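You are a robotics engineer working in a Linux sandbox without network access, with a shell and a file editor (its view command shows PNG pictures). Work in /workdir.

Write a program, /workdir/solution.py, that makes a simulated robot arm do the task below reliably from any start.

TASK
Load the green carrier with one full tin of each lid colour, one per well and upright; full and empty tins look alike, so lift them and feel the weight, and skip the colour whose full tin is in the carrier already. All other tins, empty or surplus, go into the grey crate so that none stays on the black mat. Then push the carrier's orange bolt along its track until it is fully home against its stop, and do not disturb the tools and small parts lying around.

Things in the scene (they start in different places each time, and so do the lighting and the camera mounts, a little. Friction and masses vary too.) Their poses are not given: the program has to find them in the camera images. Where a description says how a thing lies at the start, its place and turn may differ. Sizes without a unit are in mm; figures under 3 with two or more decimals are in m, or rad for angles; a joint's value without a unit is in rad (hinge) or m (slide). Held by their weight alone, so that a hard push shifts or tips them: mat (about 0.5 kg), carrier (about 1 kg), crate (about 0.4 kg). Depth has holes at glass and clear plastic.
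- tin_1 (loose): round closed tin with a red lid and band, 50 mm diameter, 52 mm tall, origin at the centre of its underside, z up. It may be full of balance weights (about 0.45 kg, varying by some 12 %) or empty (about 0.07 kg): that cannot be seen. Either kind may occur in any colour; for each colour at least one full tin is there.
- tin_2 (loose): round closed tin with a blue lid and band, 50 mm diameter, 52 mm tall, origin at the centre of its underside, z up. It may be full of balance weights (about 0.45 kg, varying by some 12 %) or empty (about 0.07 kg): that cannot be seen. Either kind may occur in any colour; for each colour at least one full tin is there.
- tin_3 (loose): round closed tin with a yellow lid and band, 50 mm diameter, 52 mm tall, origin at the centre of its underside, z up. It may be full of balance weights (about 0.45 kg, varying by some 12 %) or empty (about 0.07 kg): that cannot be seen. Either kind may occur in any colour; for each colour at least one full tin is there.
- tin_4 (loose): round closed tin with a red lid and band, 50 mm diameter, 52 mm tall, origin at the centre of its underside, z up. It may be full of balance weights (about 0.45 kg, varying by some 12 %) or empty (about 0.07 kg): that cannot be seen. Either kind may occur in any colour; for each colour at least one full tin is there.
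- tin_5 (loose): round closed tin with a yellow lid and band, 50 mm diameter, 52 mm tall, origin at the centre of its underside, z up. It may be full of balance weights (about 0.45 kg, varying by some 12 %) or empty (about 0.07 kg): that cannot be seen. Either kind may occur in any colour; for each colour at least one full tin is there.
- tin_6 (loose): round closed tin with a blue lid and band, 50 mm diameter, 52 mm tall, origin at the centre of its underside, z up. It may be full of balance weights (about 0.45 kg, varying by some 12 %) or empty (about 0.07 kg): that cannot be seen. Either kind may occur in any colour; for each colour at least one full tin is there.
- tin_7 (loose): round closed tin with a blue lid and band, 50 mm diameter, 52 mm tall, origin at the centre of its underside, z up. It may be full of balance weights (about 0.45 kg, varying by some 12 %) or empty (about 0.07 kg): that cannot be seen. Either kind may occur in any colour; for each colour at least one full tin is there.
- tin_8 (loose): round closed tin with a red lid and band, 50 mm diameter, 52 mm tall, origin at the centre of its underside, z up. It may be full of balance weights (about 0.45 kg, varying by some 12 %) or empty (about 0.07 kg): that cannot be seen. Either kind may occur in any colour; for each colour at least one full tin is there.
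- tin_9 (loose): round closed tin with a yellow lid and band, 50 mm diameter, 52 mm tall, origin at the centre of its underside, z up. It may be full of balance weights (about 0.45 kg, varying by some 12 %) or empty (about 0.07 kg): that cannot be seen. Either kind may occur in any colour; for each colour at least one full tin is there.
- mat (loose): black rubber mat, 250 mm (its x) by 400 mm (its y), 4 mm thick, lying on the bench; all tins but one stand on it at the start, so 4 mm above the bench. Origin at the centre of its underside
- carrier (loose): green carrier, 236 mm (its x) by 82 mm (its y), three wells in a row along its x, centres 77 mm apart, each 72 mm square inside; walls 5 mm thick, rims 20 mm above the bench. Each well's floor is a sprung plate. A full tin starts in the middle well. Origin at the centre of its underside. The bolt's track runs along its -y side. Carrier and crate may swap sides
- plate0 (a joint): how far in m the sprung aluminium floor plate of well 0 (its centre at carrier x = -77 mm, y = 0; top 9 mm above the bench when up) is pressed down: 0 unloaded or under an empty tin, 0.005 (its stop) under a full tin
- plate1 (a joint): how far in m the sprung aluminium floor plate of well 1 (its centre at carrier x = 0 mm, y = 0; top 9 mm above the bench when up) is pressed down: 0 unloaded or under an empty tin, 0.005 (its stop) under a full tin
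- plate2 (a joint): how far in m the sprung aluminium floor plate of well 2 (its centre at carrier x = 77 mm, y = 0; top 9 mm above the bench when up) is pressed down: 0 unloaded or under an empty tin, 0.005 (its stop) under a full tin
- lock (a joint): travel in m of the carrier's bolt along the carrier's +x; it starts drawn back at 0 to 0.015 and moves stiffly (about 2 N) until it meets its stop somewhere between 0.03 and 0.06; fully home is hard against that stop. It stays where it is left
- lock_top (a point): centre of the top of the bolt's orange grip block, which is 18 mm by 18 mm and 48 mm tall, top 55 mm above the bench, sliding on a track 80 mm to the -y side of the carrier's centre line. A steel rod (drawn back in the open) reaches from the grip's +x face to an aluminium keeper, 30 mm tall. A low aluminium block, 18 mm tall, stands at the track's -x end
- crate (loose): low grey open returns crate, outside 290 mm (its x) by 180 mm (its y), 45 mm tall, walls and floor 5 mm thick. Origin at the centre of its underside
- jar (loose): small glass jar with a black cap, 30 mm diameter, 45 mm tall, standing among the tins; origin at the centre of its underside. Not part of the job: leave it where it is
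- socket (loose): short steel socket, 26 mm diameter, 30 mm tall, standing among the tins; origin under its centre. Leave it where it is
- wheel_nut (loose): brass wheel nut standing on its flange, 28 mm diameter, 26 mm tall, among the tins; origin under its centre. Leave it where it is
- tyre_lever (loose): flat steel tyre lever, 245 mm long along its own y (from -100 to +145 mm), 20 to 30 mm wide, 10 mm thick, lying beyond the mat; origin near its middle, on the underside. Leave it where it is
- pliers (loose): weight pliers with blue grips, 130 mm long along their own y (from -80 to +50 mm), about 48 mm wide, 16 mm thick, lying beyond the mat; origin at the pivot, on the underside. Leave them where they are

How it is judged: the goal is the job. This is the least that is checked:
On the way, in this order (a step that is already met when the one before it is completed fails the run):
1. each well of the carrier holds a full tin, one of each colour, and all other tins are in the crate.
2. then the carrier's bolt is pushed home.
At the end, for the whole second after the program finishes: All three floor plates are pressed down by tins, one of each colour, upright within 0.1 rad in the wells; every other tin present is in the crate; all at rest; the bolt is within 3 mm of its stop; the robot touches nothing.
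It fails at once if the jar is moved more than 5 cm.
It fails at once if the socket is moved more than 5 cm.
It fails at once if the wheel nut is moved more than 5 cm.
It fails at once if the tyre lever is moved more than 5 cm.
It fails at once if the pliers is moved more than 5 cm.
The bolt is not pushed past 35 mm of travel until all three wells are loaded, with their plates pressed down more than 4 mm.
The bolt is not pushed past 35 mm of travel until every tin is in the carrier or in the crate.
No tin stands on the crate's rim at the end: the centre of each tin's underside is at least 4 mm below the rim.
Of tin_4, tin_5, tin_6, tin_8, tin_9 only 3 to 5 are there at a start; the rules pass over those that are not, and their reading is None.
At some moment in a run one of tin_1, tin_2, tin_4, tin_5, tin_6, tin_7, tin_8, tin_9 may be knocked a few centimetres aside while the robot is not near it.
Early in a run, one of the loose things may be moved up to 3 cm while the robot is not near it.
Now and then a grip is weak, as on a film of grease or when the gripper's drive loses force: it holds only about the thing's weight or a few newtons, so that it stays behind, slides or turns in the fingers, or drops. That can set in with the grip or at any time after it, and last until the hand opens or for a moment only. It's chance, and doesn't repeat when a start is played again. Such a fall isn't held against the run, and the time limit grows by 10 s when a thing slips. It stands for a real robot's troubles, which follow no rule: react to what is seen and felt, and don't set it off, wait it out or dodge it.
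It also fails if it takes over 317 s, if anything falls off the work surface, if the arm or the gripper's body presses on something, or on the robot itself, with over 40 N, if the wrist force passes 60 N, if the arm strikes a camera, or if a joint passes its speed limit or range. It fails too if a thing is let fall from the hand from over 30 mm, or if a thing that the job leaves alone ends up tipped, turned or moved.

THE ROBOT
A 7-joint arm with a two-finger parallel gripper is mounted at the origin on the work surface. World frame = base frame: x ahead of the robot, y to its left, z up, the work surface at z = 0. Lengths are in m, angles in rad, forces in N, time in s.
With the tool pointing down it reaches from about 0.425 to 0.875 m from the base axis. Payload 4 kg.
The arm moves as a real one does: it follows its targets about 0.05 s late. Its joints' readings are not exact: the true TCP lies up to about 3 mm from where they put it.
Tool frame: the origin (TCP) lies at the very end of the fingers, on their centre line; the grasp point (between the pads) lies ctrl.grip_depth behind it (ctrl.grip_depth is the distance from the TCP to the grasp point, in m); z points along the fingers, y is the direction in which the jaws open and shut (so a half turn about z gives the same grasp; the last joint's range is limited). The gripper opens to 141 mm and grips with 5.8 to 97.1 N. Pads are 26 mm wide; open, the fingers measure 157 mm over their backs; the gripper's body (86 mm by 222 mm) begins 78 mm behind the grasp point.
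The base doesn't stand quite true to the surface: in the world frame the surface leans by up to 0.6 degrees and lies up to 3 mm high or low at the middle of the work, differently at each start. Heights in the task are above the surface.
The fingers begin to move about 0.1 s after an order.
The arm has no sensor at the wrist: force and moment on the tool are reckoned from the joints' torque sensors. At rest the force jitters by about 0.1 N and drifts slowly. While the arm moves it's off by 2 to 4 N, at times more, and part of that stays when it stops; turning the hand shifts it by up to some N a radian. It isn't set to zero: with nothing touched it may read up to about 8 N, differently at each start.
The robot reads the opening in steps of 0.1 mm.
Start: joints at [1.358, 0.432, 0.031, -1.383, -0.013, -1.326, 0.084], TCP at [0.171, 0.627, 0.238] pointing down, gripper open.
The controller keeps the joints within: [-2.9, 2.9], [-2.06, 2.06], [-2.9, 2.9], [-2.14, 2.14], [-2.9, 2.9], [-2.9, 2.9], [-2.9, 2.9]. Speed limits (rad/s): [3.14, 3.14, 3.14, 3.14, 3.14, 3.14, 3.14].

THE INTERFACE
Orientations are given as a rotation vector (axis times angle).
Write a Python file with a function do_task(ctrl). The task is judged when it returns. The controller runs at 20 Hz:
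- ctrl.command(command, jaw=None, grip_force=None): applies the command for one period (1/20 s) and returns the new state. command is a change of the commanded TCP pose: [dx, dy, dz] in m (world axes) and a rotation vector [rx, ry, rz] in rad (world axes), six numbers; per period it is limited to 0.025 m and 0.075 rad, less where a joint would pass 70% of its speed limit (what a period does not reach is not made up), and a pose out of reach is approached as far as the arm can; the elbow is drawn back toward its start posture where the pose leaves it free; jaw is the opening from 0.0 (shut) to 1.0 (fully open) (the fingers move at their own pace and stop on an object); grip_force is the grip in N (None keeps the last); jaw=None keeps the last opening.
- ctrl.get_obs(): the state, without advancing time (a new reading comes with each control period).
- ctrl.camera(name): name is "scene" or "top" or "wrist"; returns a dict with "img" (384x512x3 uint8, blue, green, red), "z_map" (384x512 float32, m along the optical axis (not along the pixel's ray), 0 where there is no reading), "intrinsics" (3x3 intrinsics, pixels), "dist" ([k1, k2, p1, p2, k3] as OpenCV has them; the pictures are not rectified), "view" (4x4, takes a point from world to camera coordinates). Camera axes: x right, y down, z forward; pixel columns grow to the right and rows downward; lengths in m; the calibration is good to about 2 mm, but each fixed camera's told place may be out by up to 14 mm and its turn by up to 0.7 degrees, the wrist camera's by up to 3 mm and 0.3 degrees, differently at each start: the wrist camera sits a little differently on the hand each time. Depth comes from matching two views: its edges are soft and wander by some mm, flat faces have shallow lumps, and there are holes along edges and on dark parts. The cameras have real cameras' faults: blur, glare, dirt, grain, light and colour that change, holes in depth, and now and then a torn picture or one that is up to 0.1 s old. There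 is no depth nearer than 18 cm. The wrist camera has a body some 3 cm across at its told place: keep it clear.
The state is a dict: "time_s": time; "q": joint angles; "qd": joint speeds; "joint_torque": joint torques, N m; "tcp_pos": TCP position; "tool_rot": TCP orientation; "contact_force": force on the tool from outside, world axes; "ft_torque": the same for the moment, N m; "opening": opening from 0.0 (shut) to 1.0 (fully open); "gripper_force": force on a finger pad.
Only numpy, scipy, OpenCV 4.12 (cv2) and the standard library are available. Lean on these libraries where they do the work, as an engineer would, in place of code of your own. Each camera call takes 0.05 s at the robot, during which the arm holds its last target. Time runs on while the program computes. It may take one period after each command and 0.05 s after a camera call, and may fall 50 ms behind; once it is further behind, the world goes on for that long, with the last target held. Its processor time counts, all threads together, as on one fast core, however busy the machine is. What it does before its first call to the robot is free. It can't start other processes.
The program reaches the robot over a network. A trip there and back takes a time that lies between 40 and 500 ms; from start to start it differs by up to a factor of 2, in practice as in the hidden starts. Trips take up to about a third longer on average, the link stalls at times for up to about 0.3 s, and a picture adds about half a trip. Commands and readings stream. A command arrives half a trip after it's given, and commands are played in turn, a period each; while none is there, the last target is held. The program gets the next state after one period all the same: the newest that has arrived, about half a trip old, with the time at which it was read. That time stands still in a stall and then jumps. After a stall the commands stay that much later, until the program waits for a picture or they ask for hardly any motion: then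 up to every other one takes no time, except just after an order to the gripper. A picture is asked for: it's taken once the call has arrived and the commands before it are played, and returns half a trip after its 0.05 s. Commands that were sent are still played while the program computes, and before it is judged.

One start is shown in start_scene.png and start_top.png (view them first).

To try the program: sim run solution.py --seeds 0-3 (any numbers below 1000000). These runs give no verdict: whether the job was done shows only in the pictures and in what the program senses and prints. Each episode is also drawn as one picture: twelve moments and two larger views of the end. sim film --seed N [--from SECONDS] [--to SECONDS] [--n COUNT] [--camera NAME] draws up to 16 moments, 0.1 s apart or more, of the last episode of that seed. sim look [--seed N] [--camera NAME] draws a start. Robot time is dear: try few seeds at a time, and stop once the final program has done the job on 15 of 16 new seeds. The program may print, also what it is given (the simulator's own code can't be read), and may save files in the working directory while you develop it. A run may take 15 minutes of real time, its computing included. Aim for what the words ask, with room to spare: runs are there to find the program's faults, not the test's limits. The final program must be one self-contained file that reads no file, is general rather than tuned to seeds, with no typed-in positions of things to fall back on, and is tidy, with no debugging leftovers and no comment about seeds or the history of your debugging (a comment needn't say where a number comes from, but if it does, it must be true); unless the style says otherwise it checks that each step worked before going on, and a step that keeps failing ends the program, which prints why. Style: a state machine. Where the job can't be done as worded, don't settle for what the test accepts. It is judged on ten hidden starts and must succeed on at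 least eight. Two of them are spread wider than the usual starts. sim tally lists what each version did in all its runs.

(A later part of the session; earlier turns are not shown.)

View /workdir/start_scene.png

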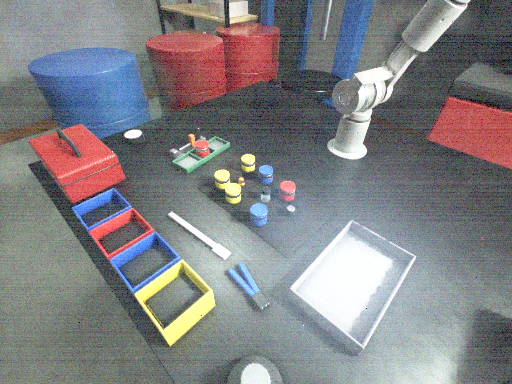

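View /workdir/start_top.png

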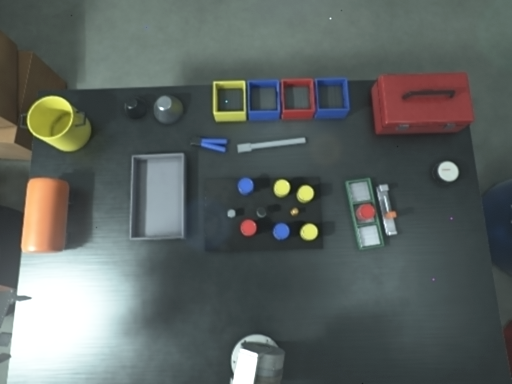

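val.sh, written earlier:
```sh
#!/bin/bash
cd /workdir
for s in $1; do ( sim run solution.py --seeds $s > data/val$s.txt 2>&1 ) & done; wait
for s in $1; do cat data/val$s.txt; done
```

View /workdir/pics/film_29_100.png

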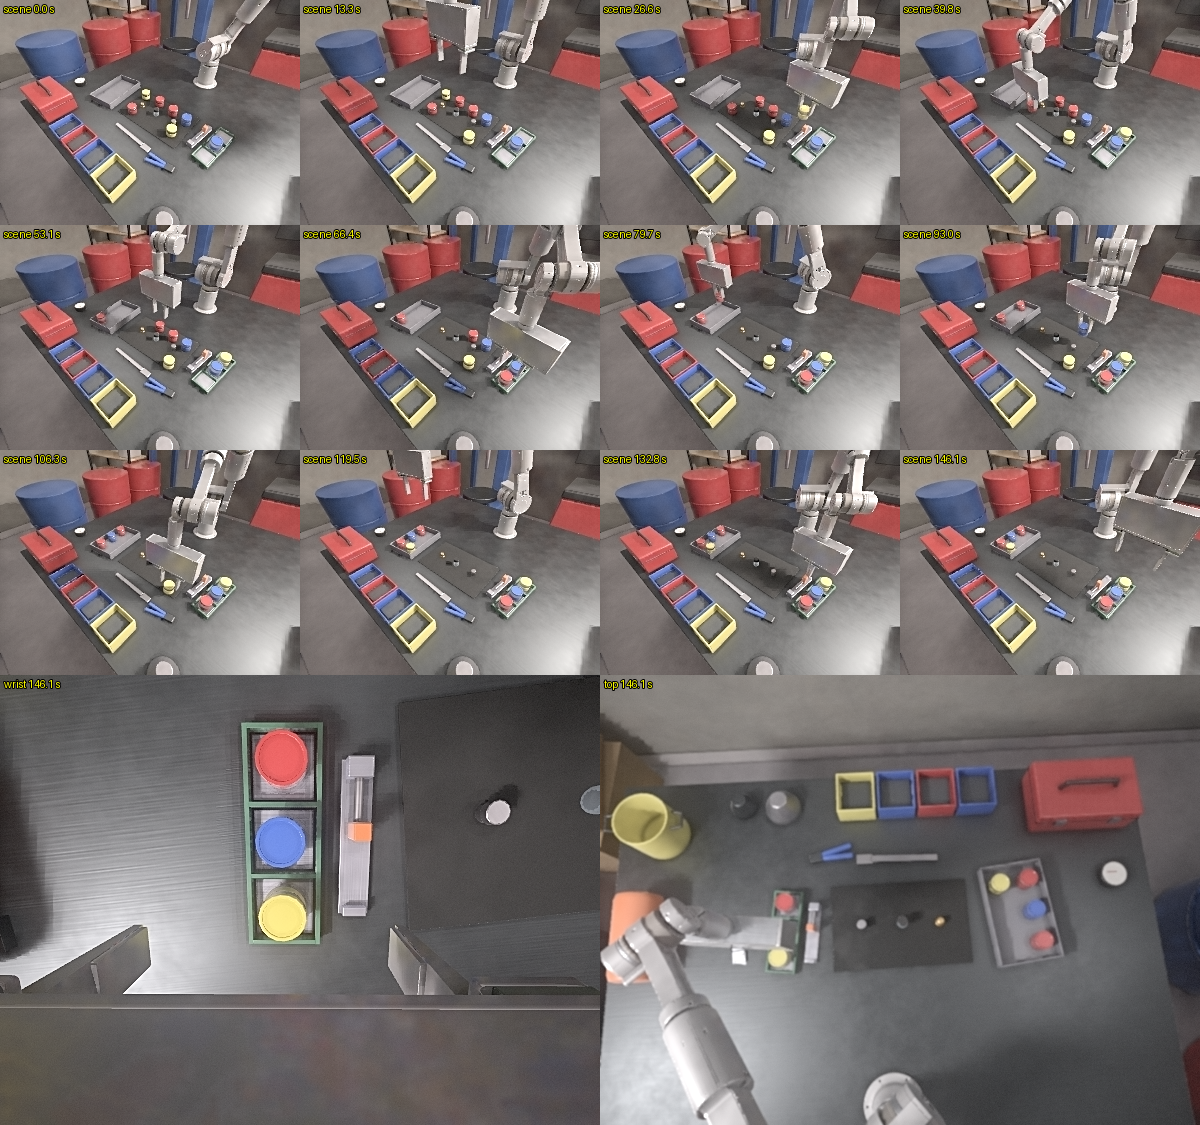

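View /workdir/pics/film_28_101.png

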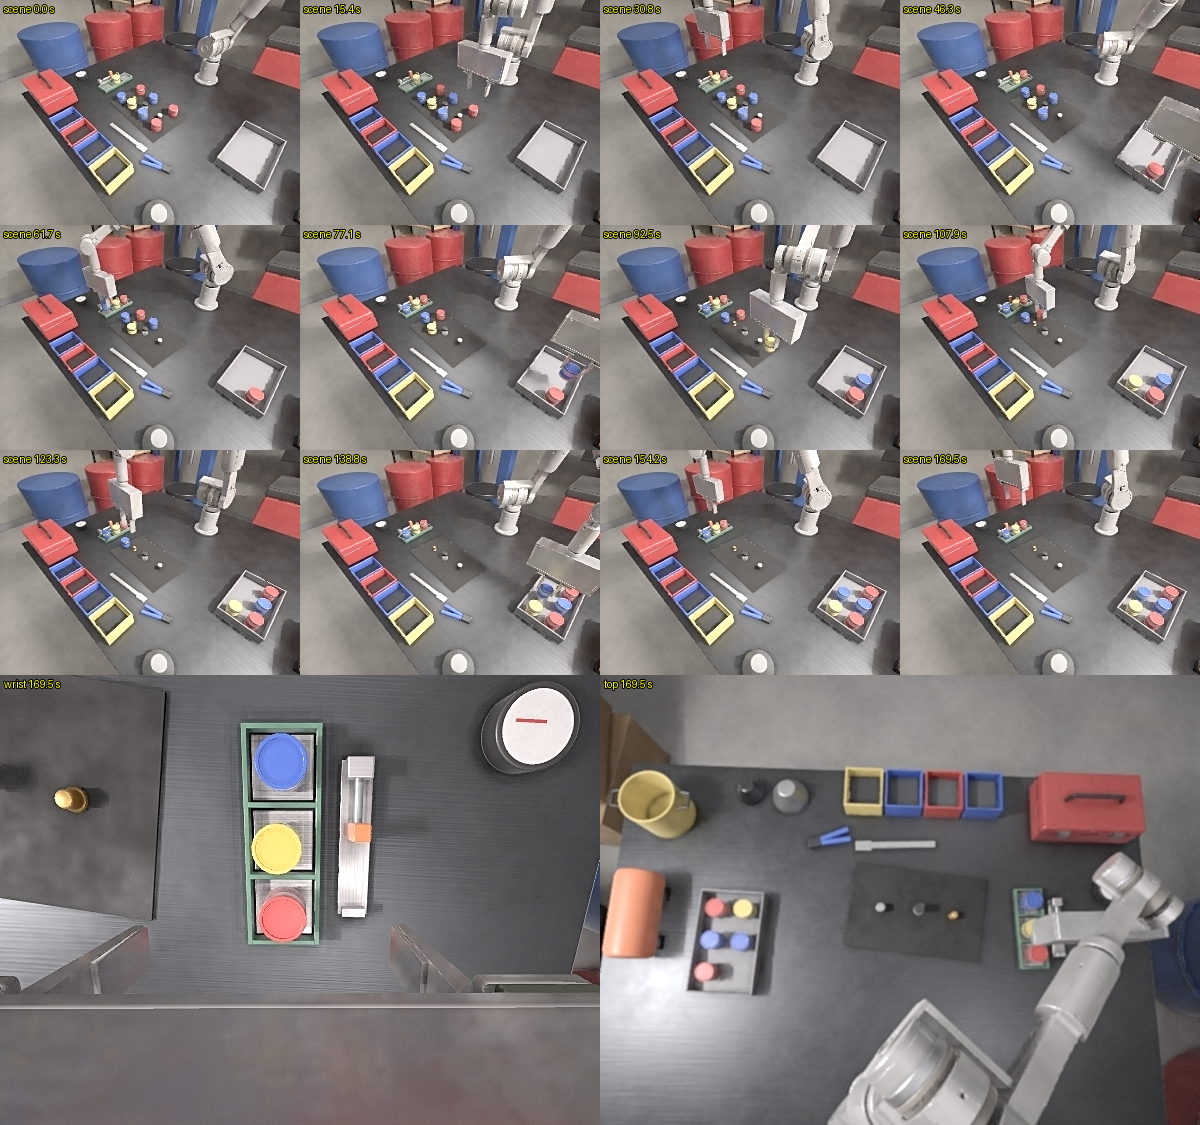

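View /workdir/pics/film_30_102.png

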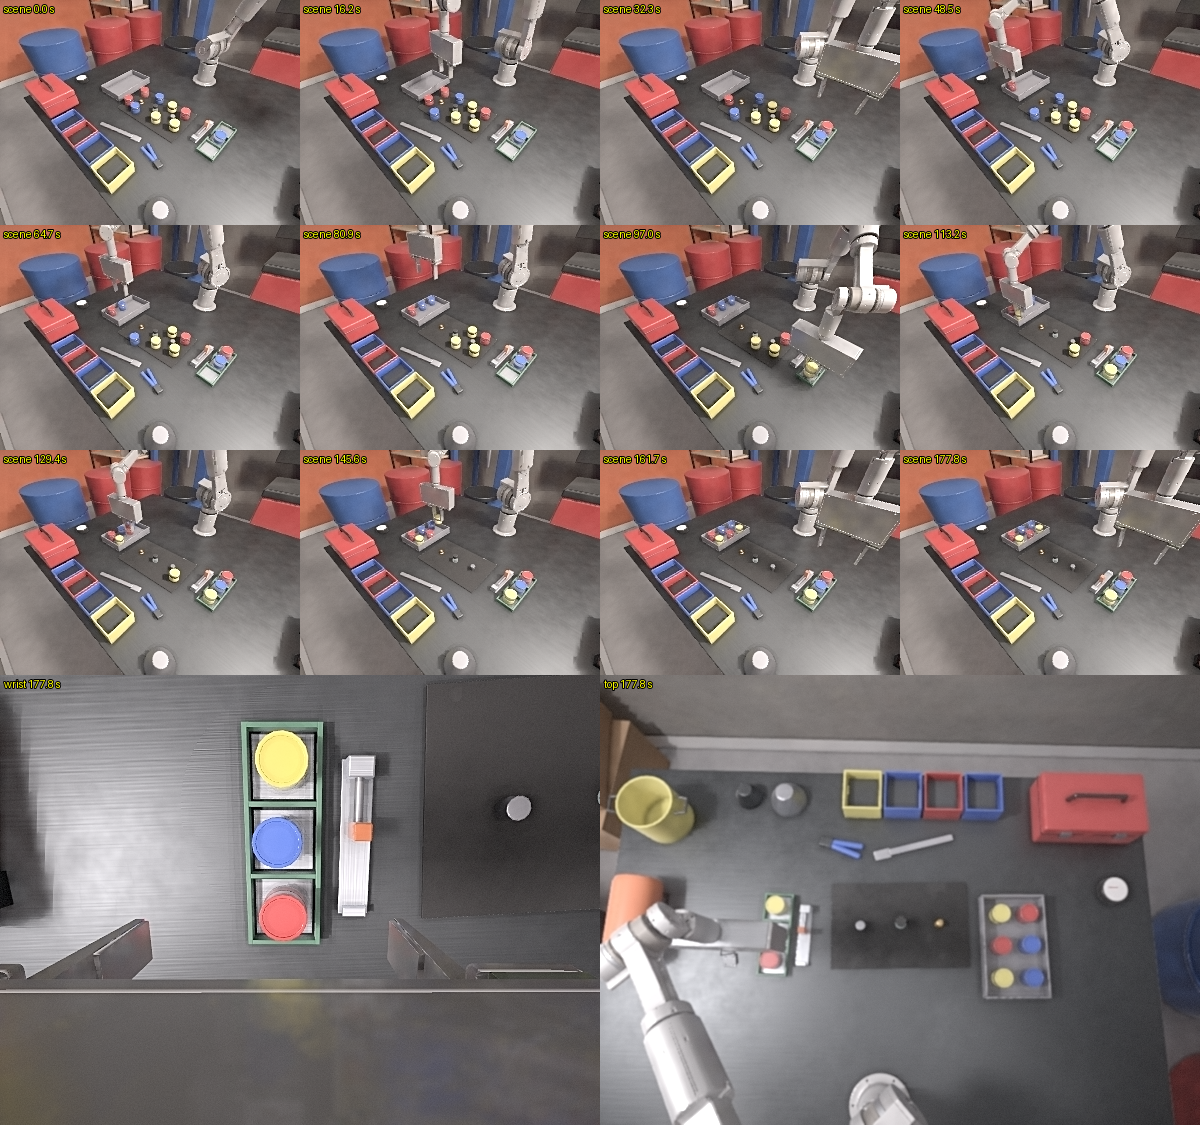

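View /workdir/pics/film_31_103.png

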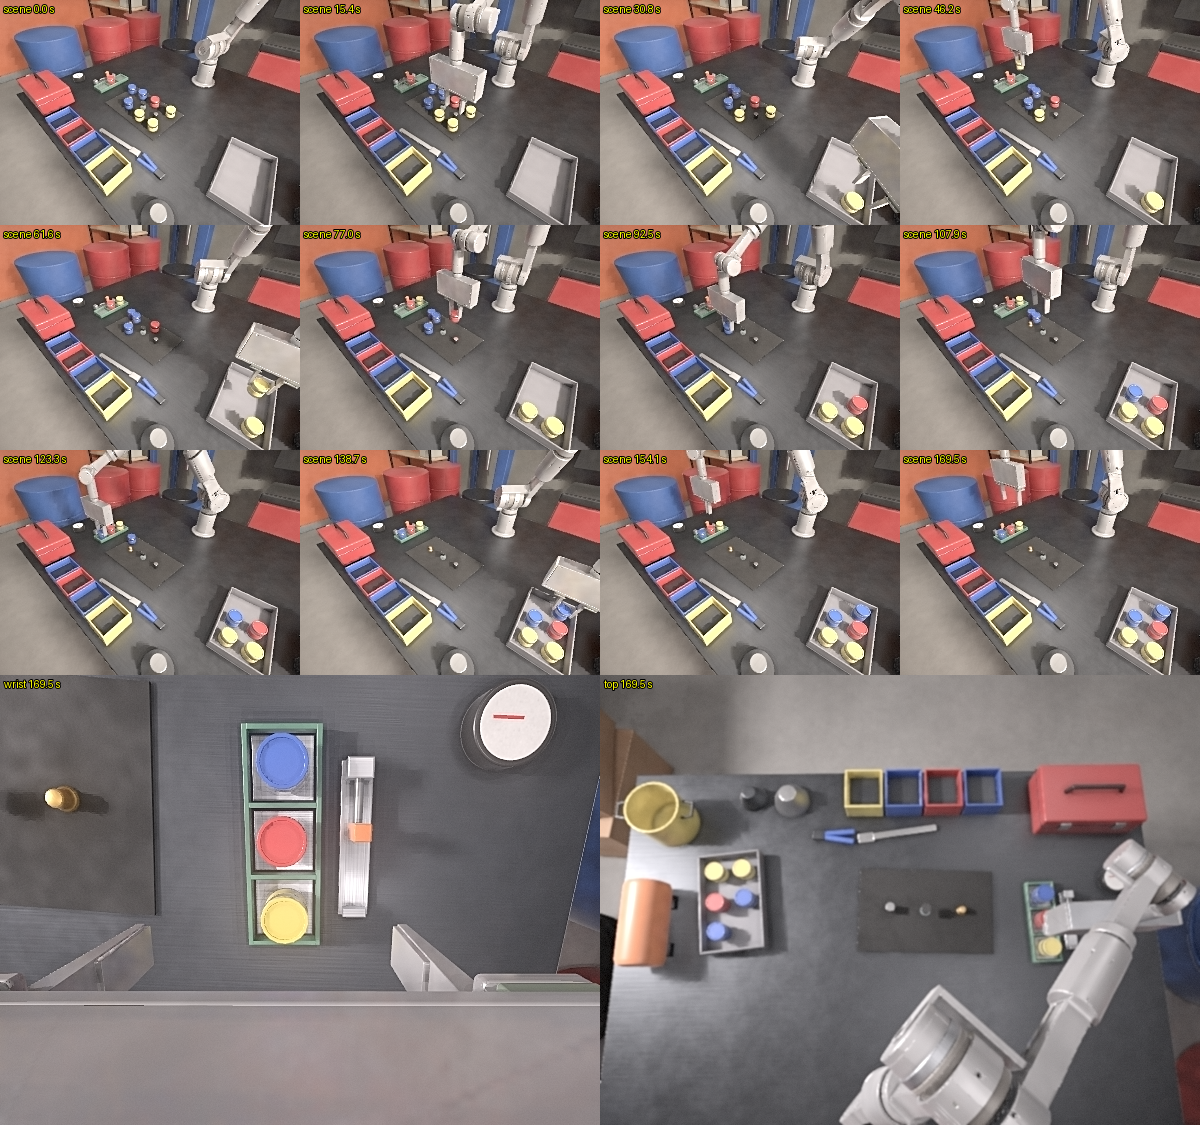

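```bash
cd /workdir && ./val.sh "104 105 106 107"
```

```text
seed 104: ran (158.92 s, 1.32 s of it while the program computed)
  peaks (forces smoothed over 0.04 s; joint_speed as a share of its limit): {'wrist_N': 5.53, 'joint_speed': 0.29}
  printed:
      13.3 s  red is loaded already; to sort: red, red, blue, yellow, yellow, blue, blue
      23.2 s  blue tin weighs 3.7 N: full
      31.8 s  blue is loaded in well 0
      48.5 s  red tin is in the crate
      58.0 s  yellow tin weighs 4.4 N: full
      67.0 s  yellow is loaded in well 2
      83.2 s  blue tin is in the crate
      99.1 s  blue tin is in the crate
     116.4 s  yellow tin is in the crate
     132.9 s  red tin is in the crate
     141.2 s  wells: ['blue', 'red', 'yellow']; 5 tins in the crate, 0 loose
     157.4 s  the bolt is home: carrier x from -0.0207 to 0.0122 m
     157.4 s  done
seed 104 drawn, picture: /workdir/pics/film_35_104.png
1 run
seed 105: ran (160.21 s, 1.38 s of it while the program computed)
  peaks (forces smoothed over 0.04 s; joint_speed as a share of its limit): {'wrist_N': 15.12, 'joint_speed': 0.3}
  printed:
      15.8 s  yellow is loaded already; to sort: blue, red, red, red, blue, yellow, blue
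      31.1 s  yellow tin is in the crate
      41.3 s  red tin weighs 3.7 N: full
      49.1 s  red is loaded in well 0
      65.1 s  red tin is in the crate
      82.1 s  red tin is in the crate
      92.9 s  blue tin weighs 4.4 N: full
     100.5 s  blue is loaded in well 2
     116.9 s  blue tin is in the crate
     134.4 s  blue tin is in the crate
     142.8 s  wells: ['red', 'yellow', 'blue']; 5 tins in the crate, 0 loose
     158.8 s  the bolt is home: carrier x from -0.0229 to 0.0109 m
     158.8 s  done
seed 105 drawn, picture: /workdir/pics/film_34_105.png
1 run
seed 106: ran (179.73 s, 1.59 s of it while the program computed)
  peaks (forces smoothed over 0.04 s; joint_speed as a share of its limit): {'wrist_N': 11.09, 'joint_speed': 0.36}
  printed:
      13.3 s  red is loaded already; to sort: blue, blue, yellow, red, yellow, yellow, blue, red
      30.2 s  red tin is in the crate
      46.5 s  red tin is in the crate
      56.5 s  yellow tin weighs 4.2 N: full
      65.2 s  yellow is loaded in well 0
      81.8 s  yellow tin is in the crate
      93.7 s  blue tin weighs 0.7 N: empty
     103.0 s  blue tin is in the crate
     118.8 s  yellow tin is in the crate
     129.4 s  blue tin weighs 4.3 N: full
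     136.6 s  blue is loaded in well 2
     152.2 s  blue tin is in the crate
     160.9 s  wells: ['yellow', 'red', 'blue']; 6 tins in the crate, 0 loose
     178.3 s  the bolt is home: carrier x from -0.0332 to 0.0111 m
     178.3 s  done
seed 106 drawn, picture: /workdir/pics/film_32_106.png
1 run
seed 107: ran (190.63 s, 1.72 s of it while the program computed)
  peaks (forces smoothed over 0.04 s; joint_speed as a share of its limit): {'wrist_N': 6.26, 'joint_speed': 0.38}
  printed:
      16.9 s  blue is loaded already; to sort: red, blue, yellow, red, red, blue, yellow
      26.7 s  yellow tin weighs 1.0 N: empty
      36.1 s  yellow tin is in the crate
      51.6 s  blue tin is in the crate
      61.7 s  yellow tin weighs 4.5 N: full
      69.3 s  yellow is loaded in well 0
      78.9 s  red tin weighs 4.5 N: full
      86.8 s  red is loaded in well 2
      95.4 s  GRASP: the tin slipped out of the fingers
     107.0 s  GRASP: the tin slipped out of the fingers
     129.6 s  red tin is in the crate
     146.2 s  red tin is in the crate
     163.2 s  blue tin is in the crate
     173.9 s  wells: ['yellow', 'blue', 'red']; 5 tins in the crate, 0 loose
     189.2 s  the bolt is home: carrier x from -0.0200 to 0.0105 m
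     189.2 s  done
seed 107 drawn, picture: /workdir/pics/film_33_107.png
1 run
```

View /workdir/pics/film_33_107.png

```bash
cd /workdir && cat > ends.py <<'EOF'
import cv2,sys,glob,numpy as np
rows=[]
for s in sys.argv[1:]:
    f=sorted(glob.glob(f'pics/film_*_{s}.png'),key=lambda p:int(p.split('_')[1]))[-1]; im=cv2.imread(f)
    a=cv2.resize(im[:225,:300],(420,315)); b=cv2.resize(im[450:675,900:],(420,315)); c=cv2.resize(im[675:],(840,315),interpolation=cv2.INTER_AREA)
    r=np.hstack([a,b,c]); cv2.putText(r,s,(5,305),0,1,(0,255,255),2); rows.append(r)
cv2.imwrite('pics/ends.png',np.vstack(rows))
EOF
python3 ends.py 104 105 106
```

View /workdir/pics/ends.png

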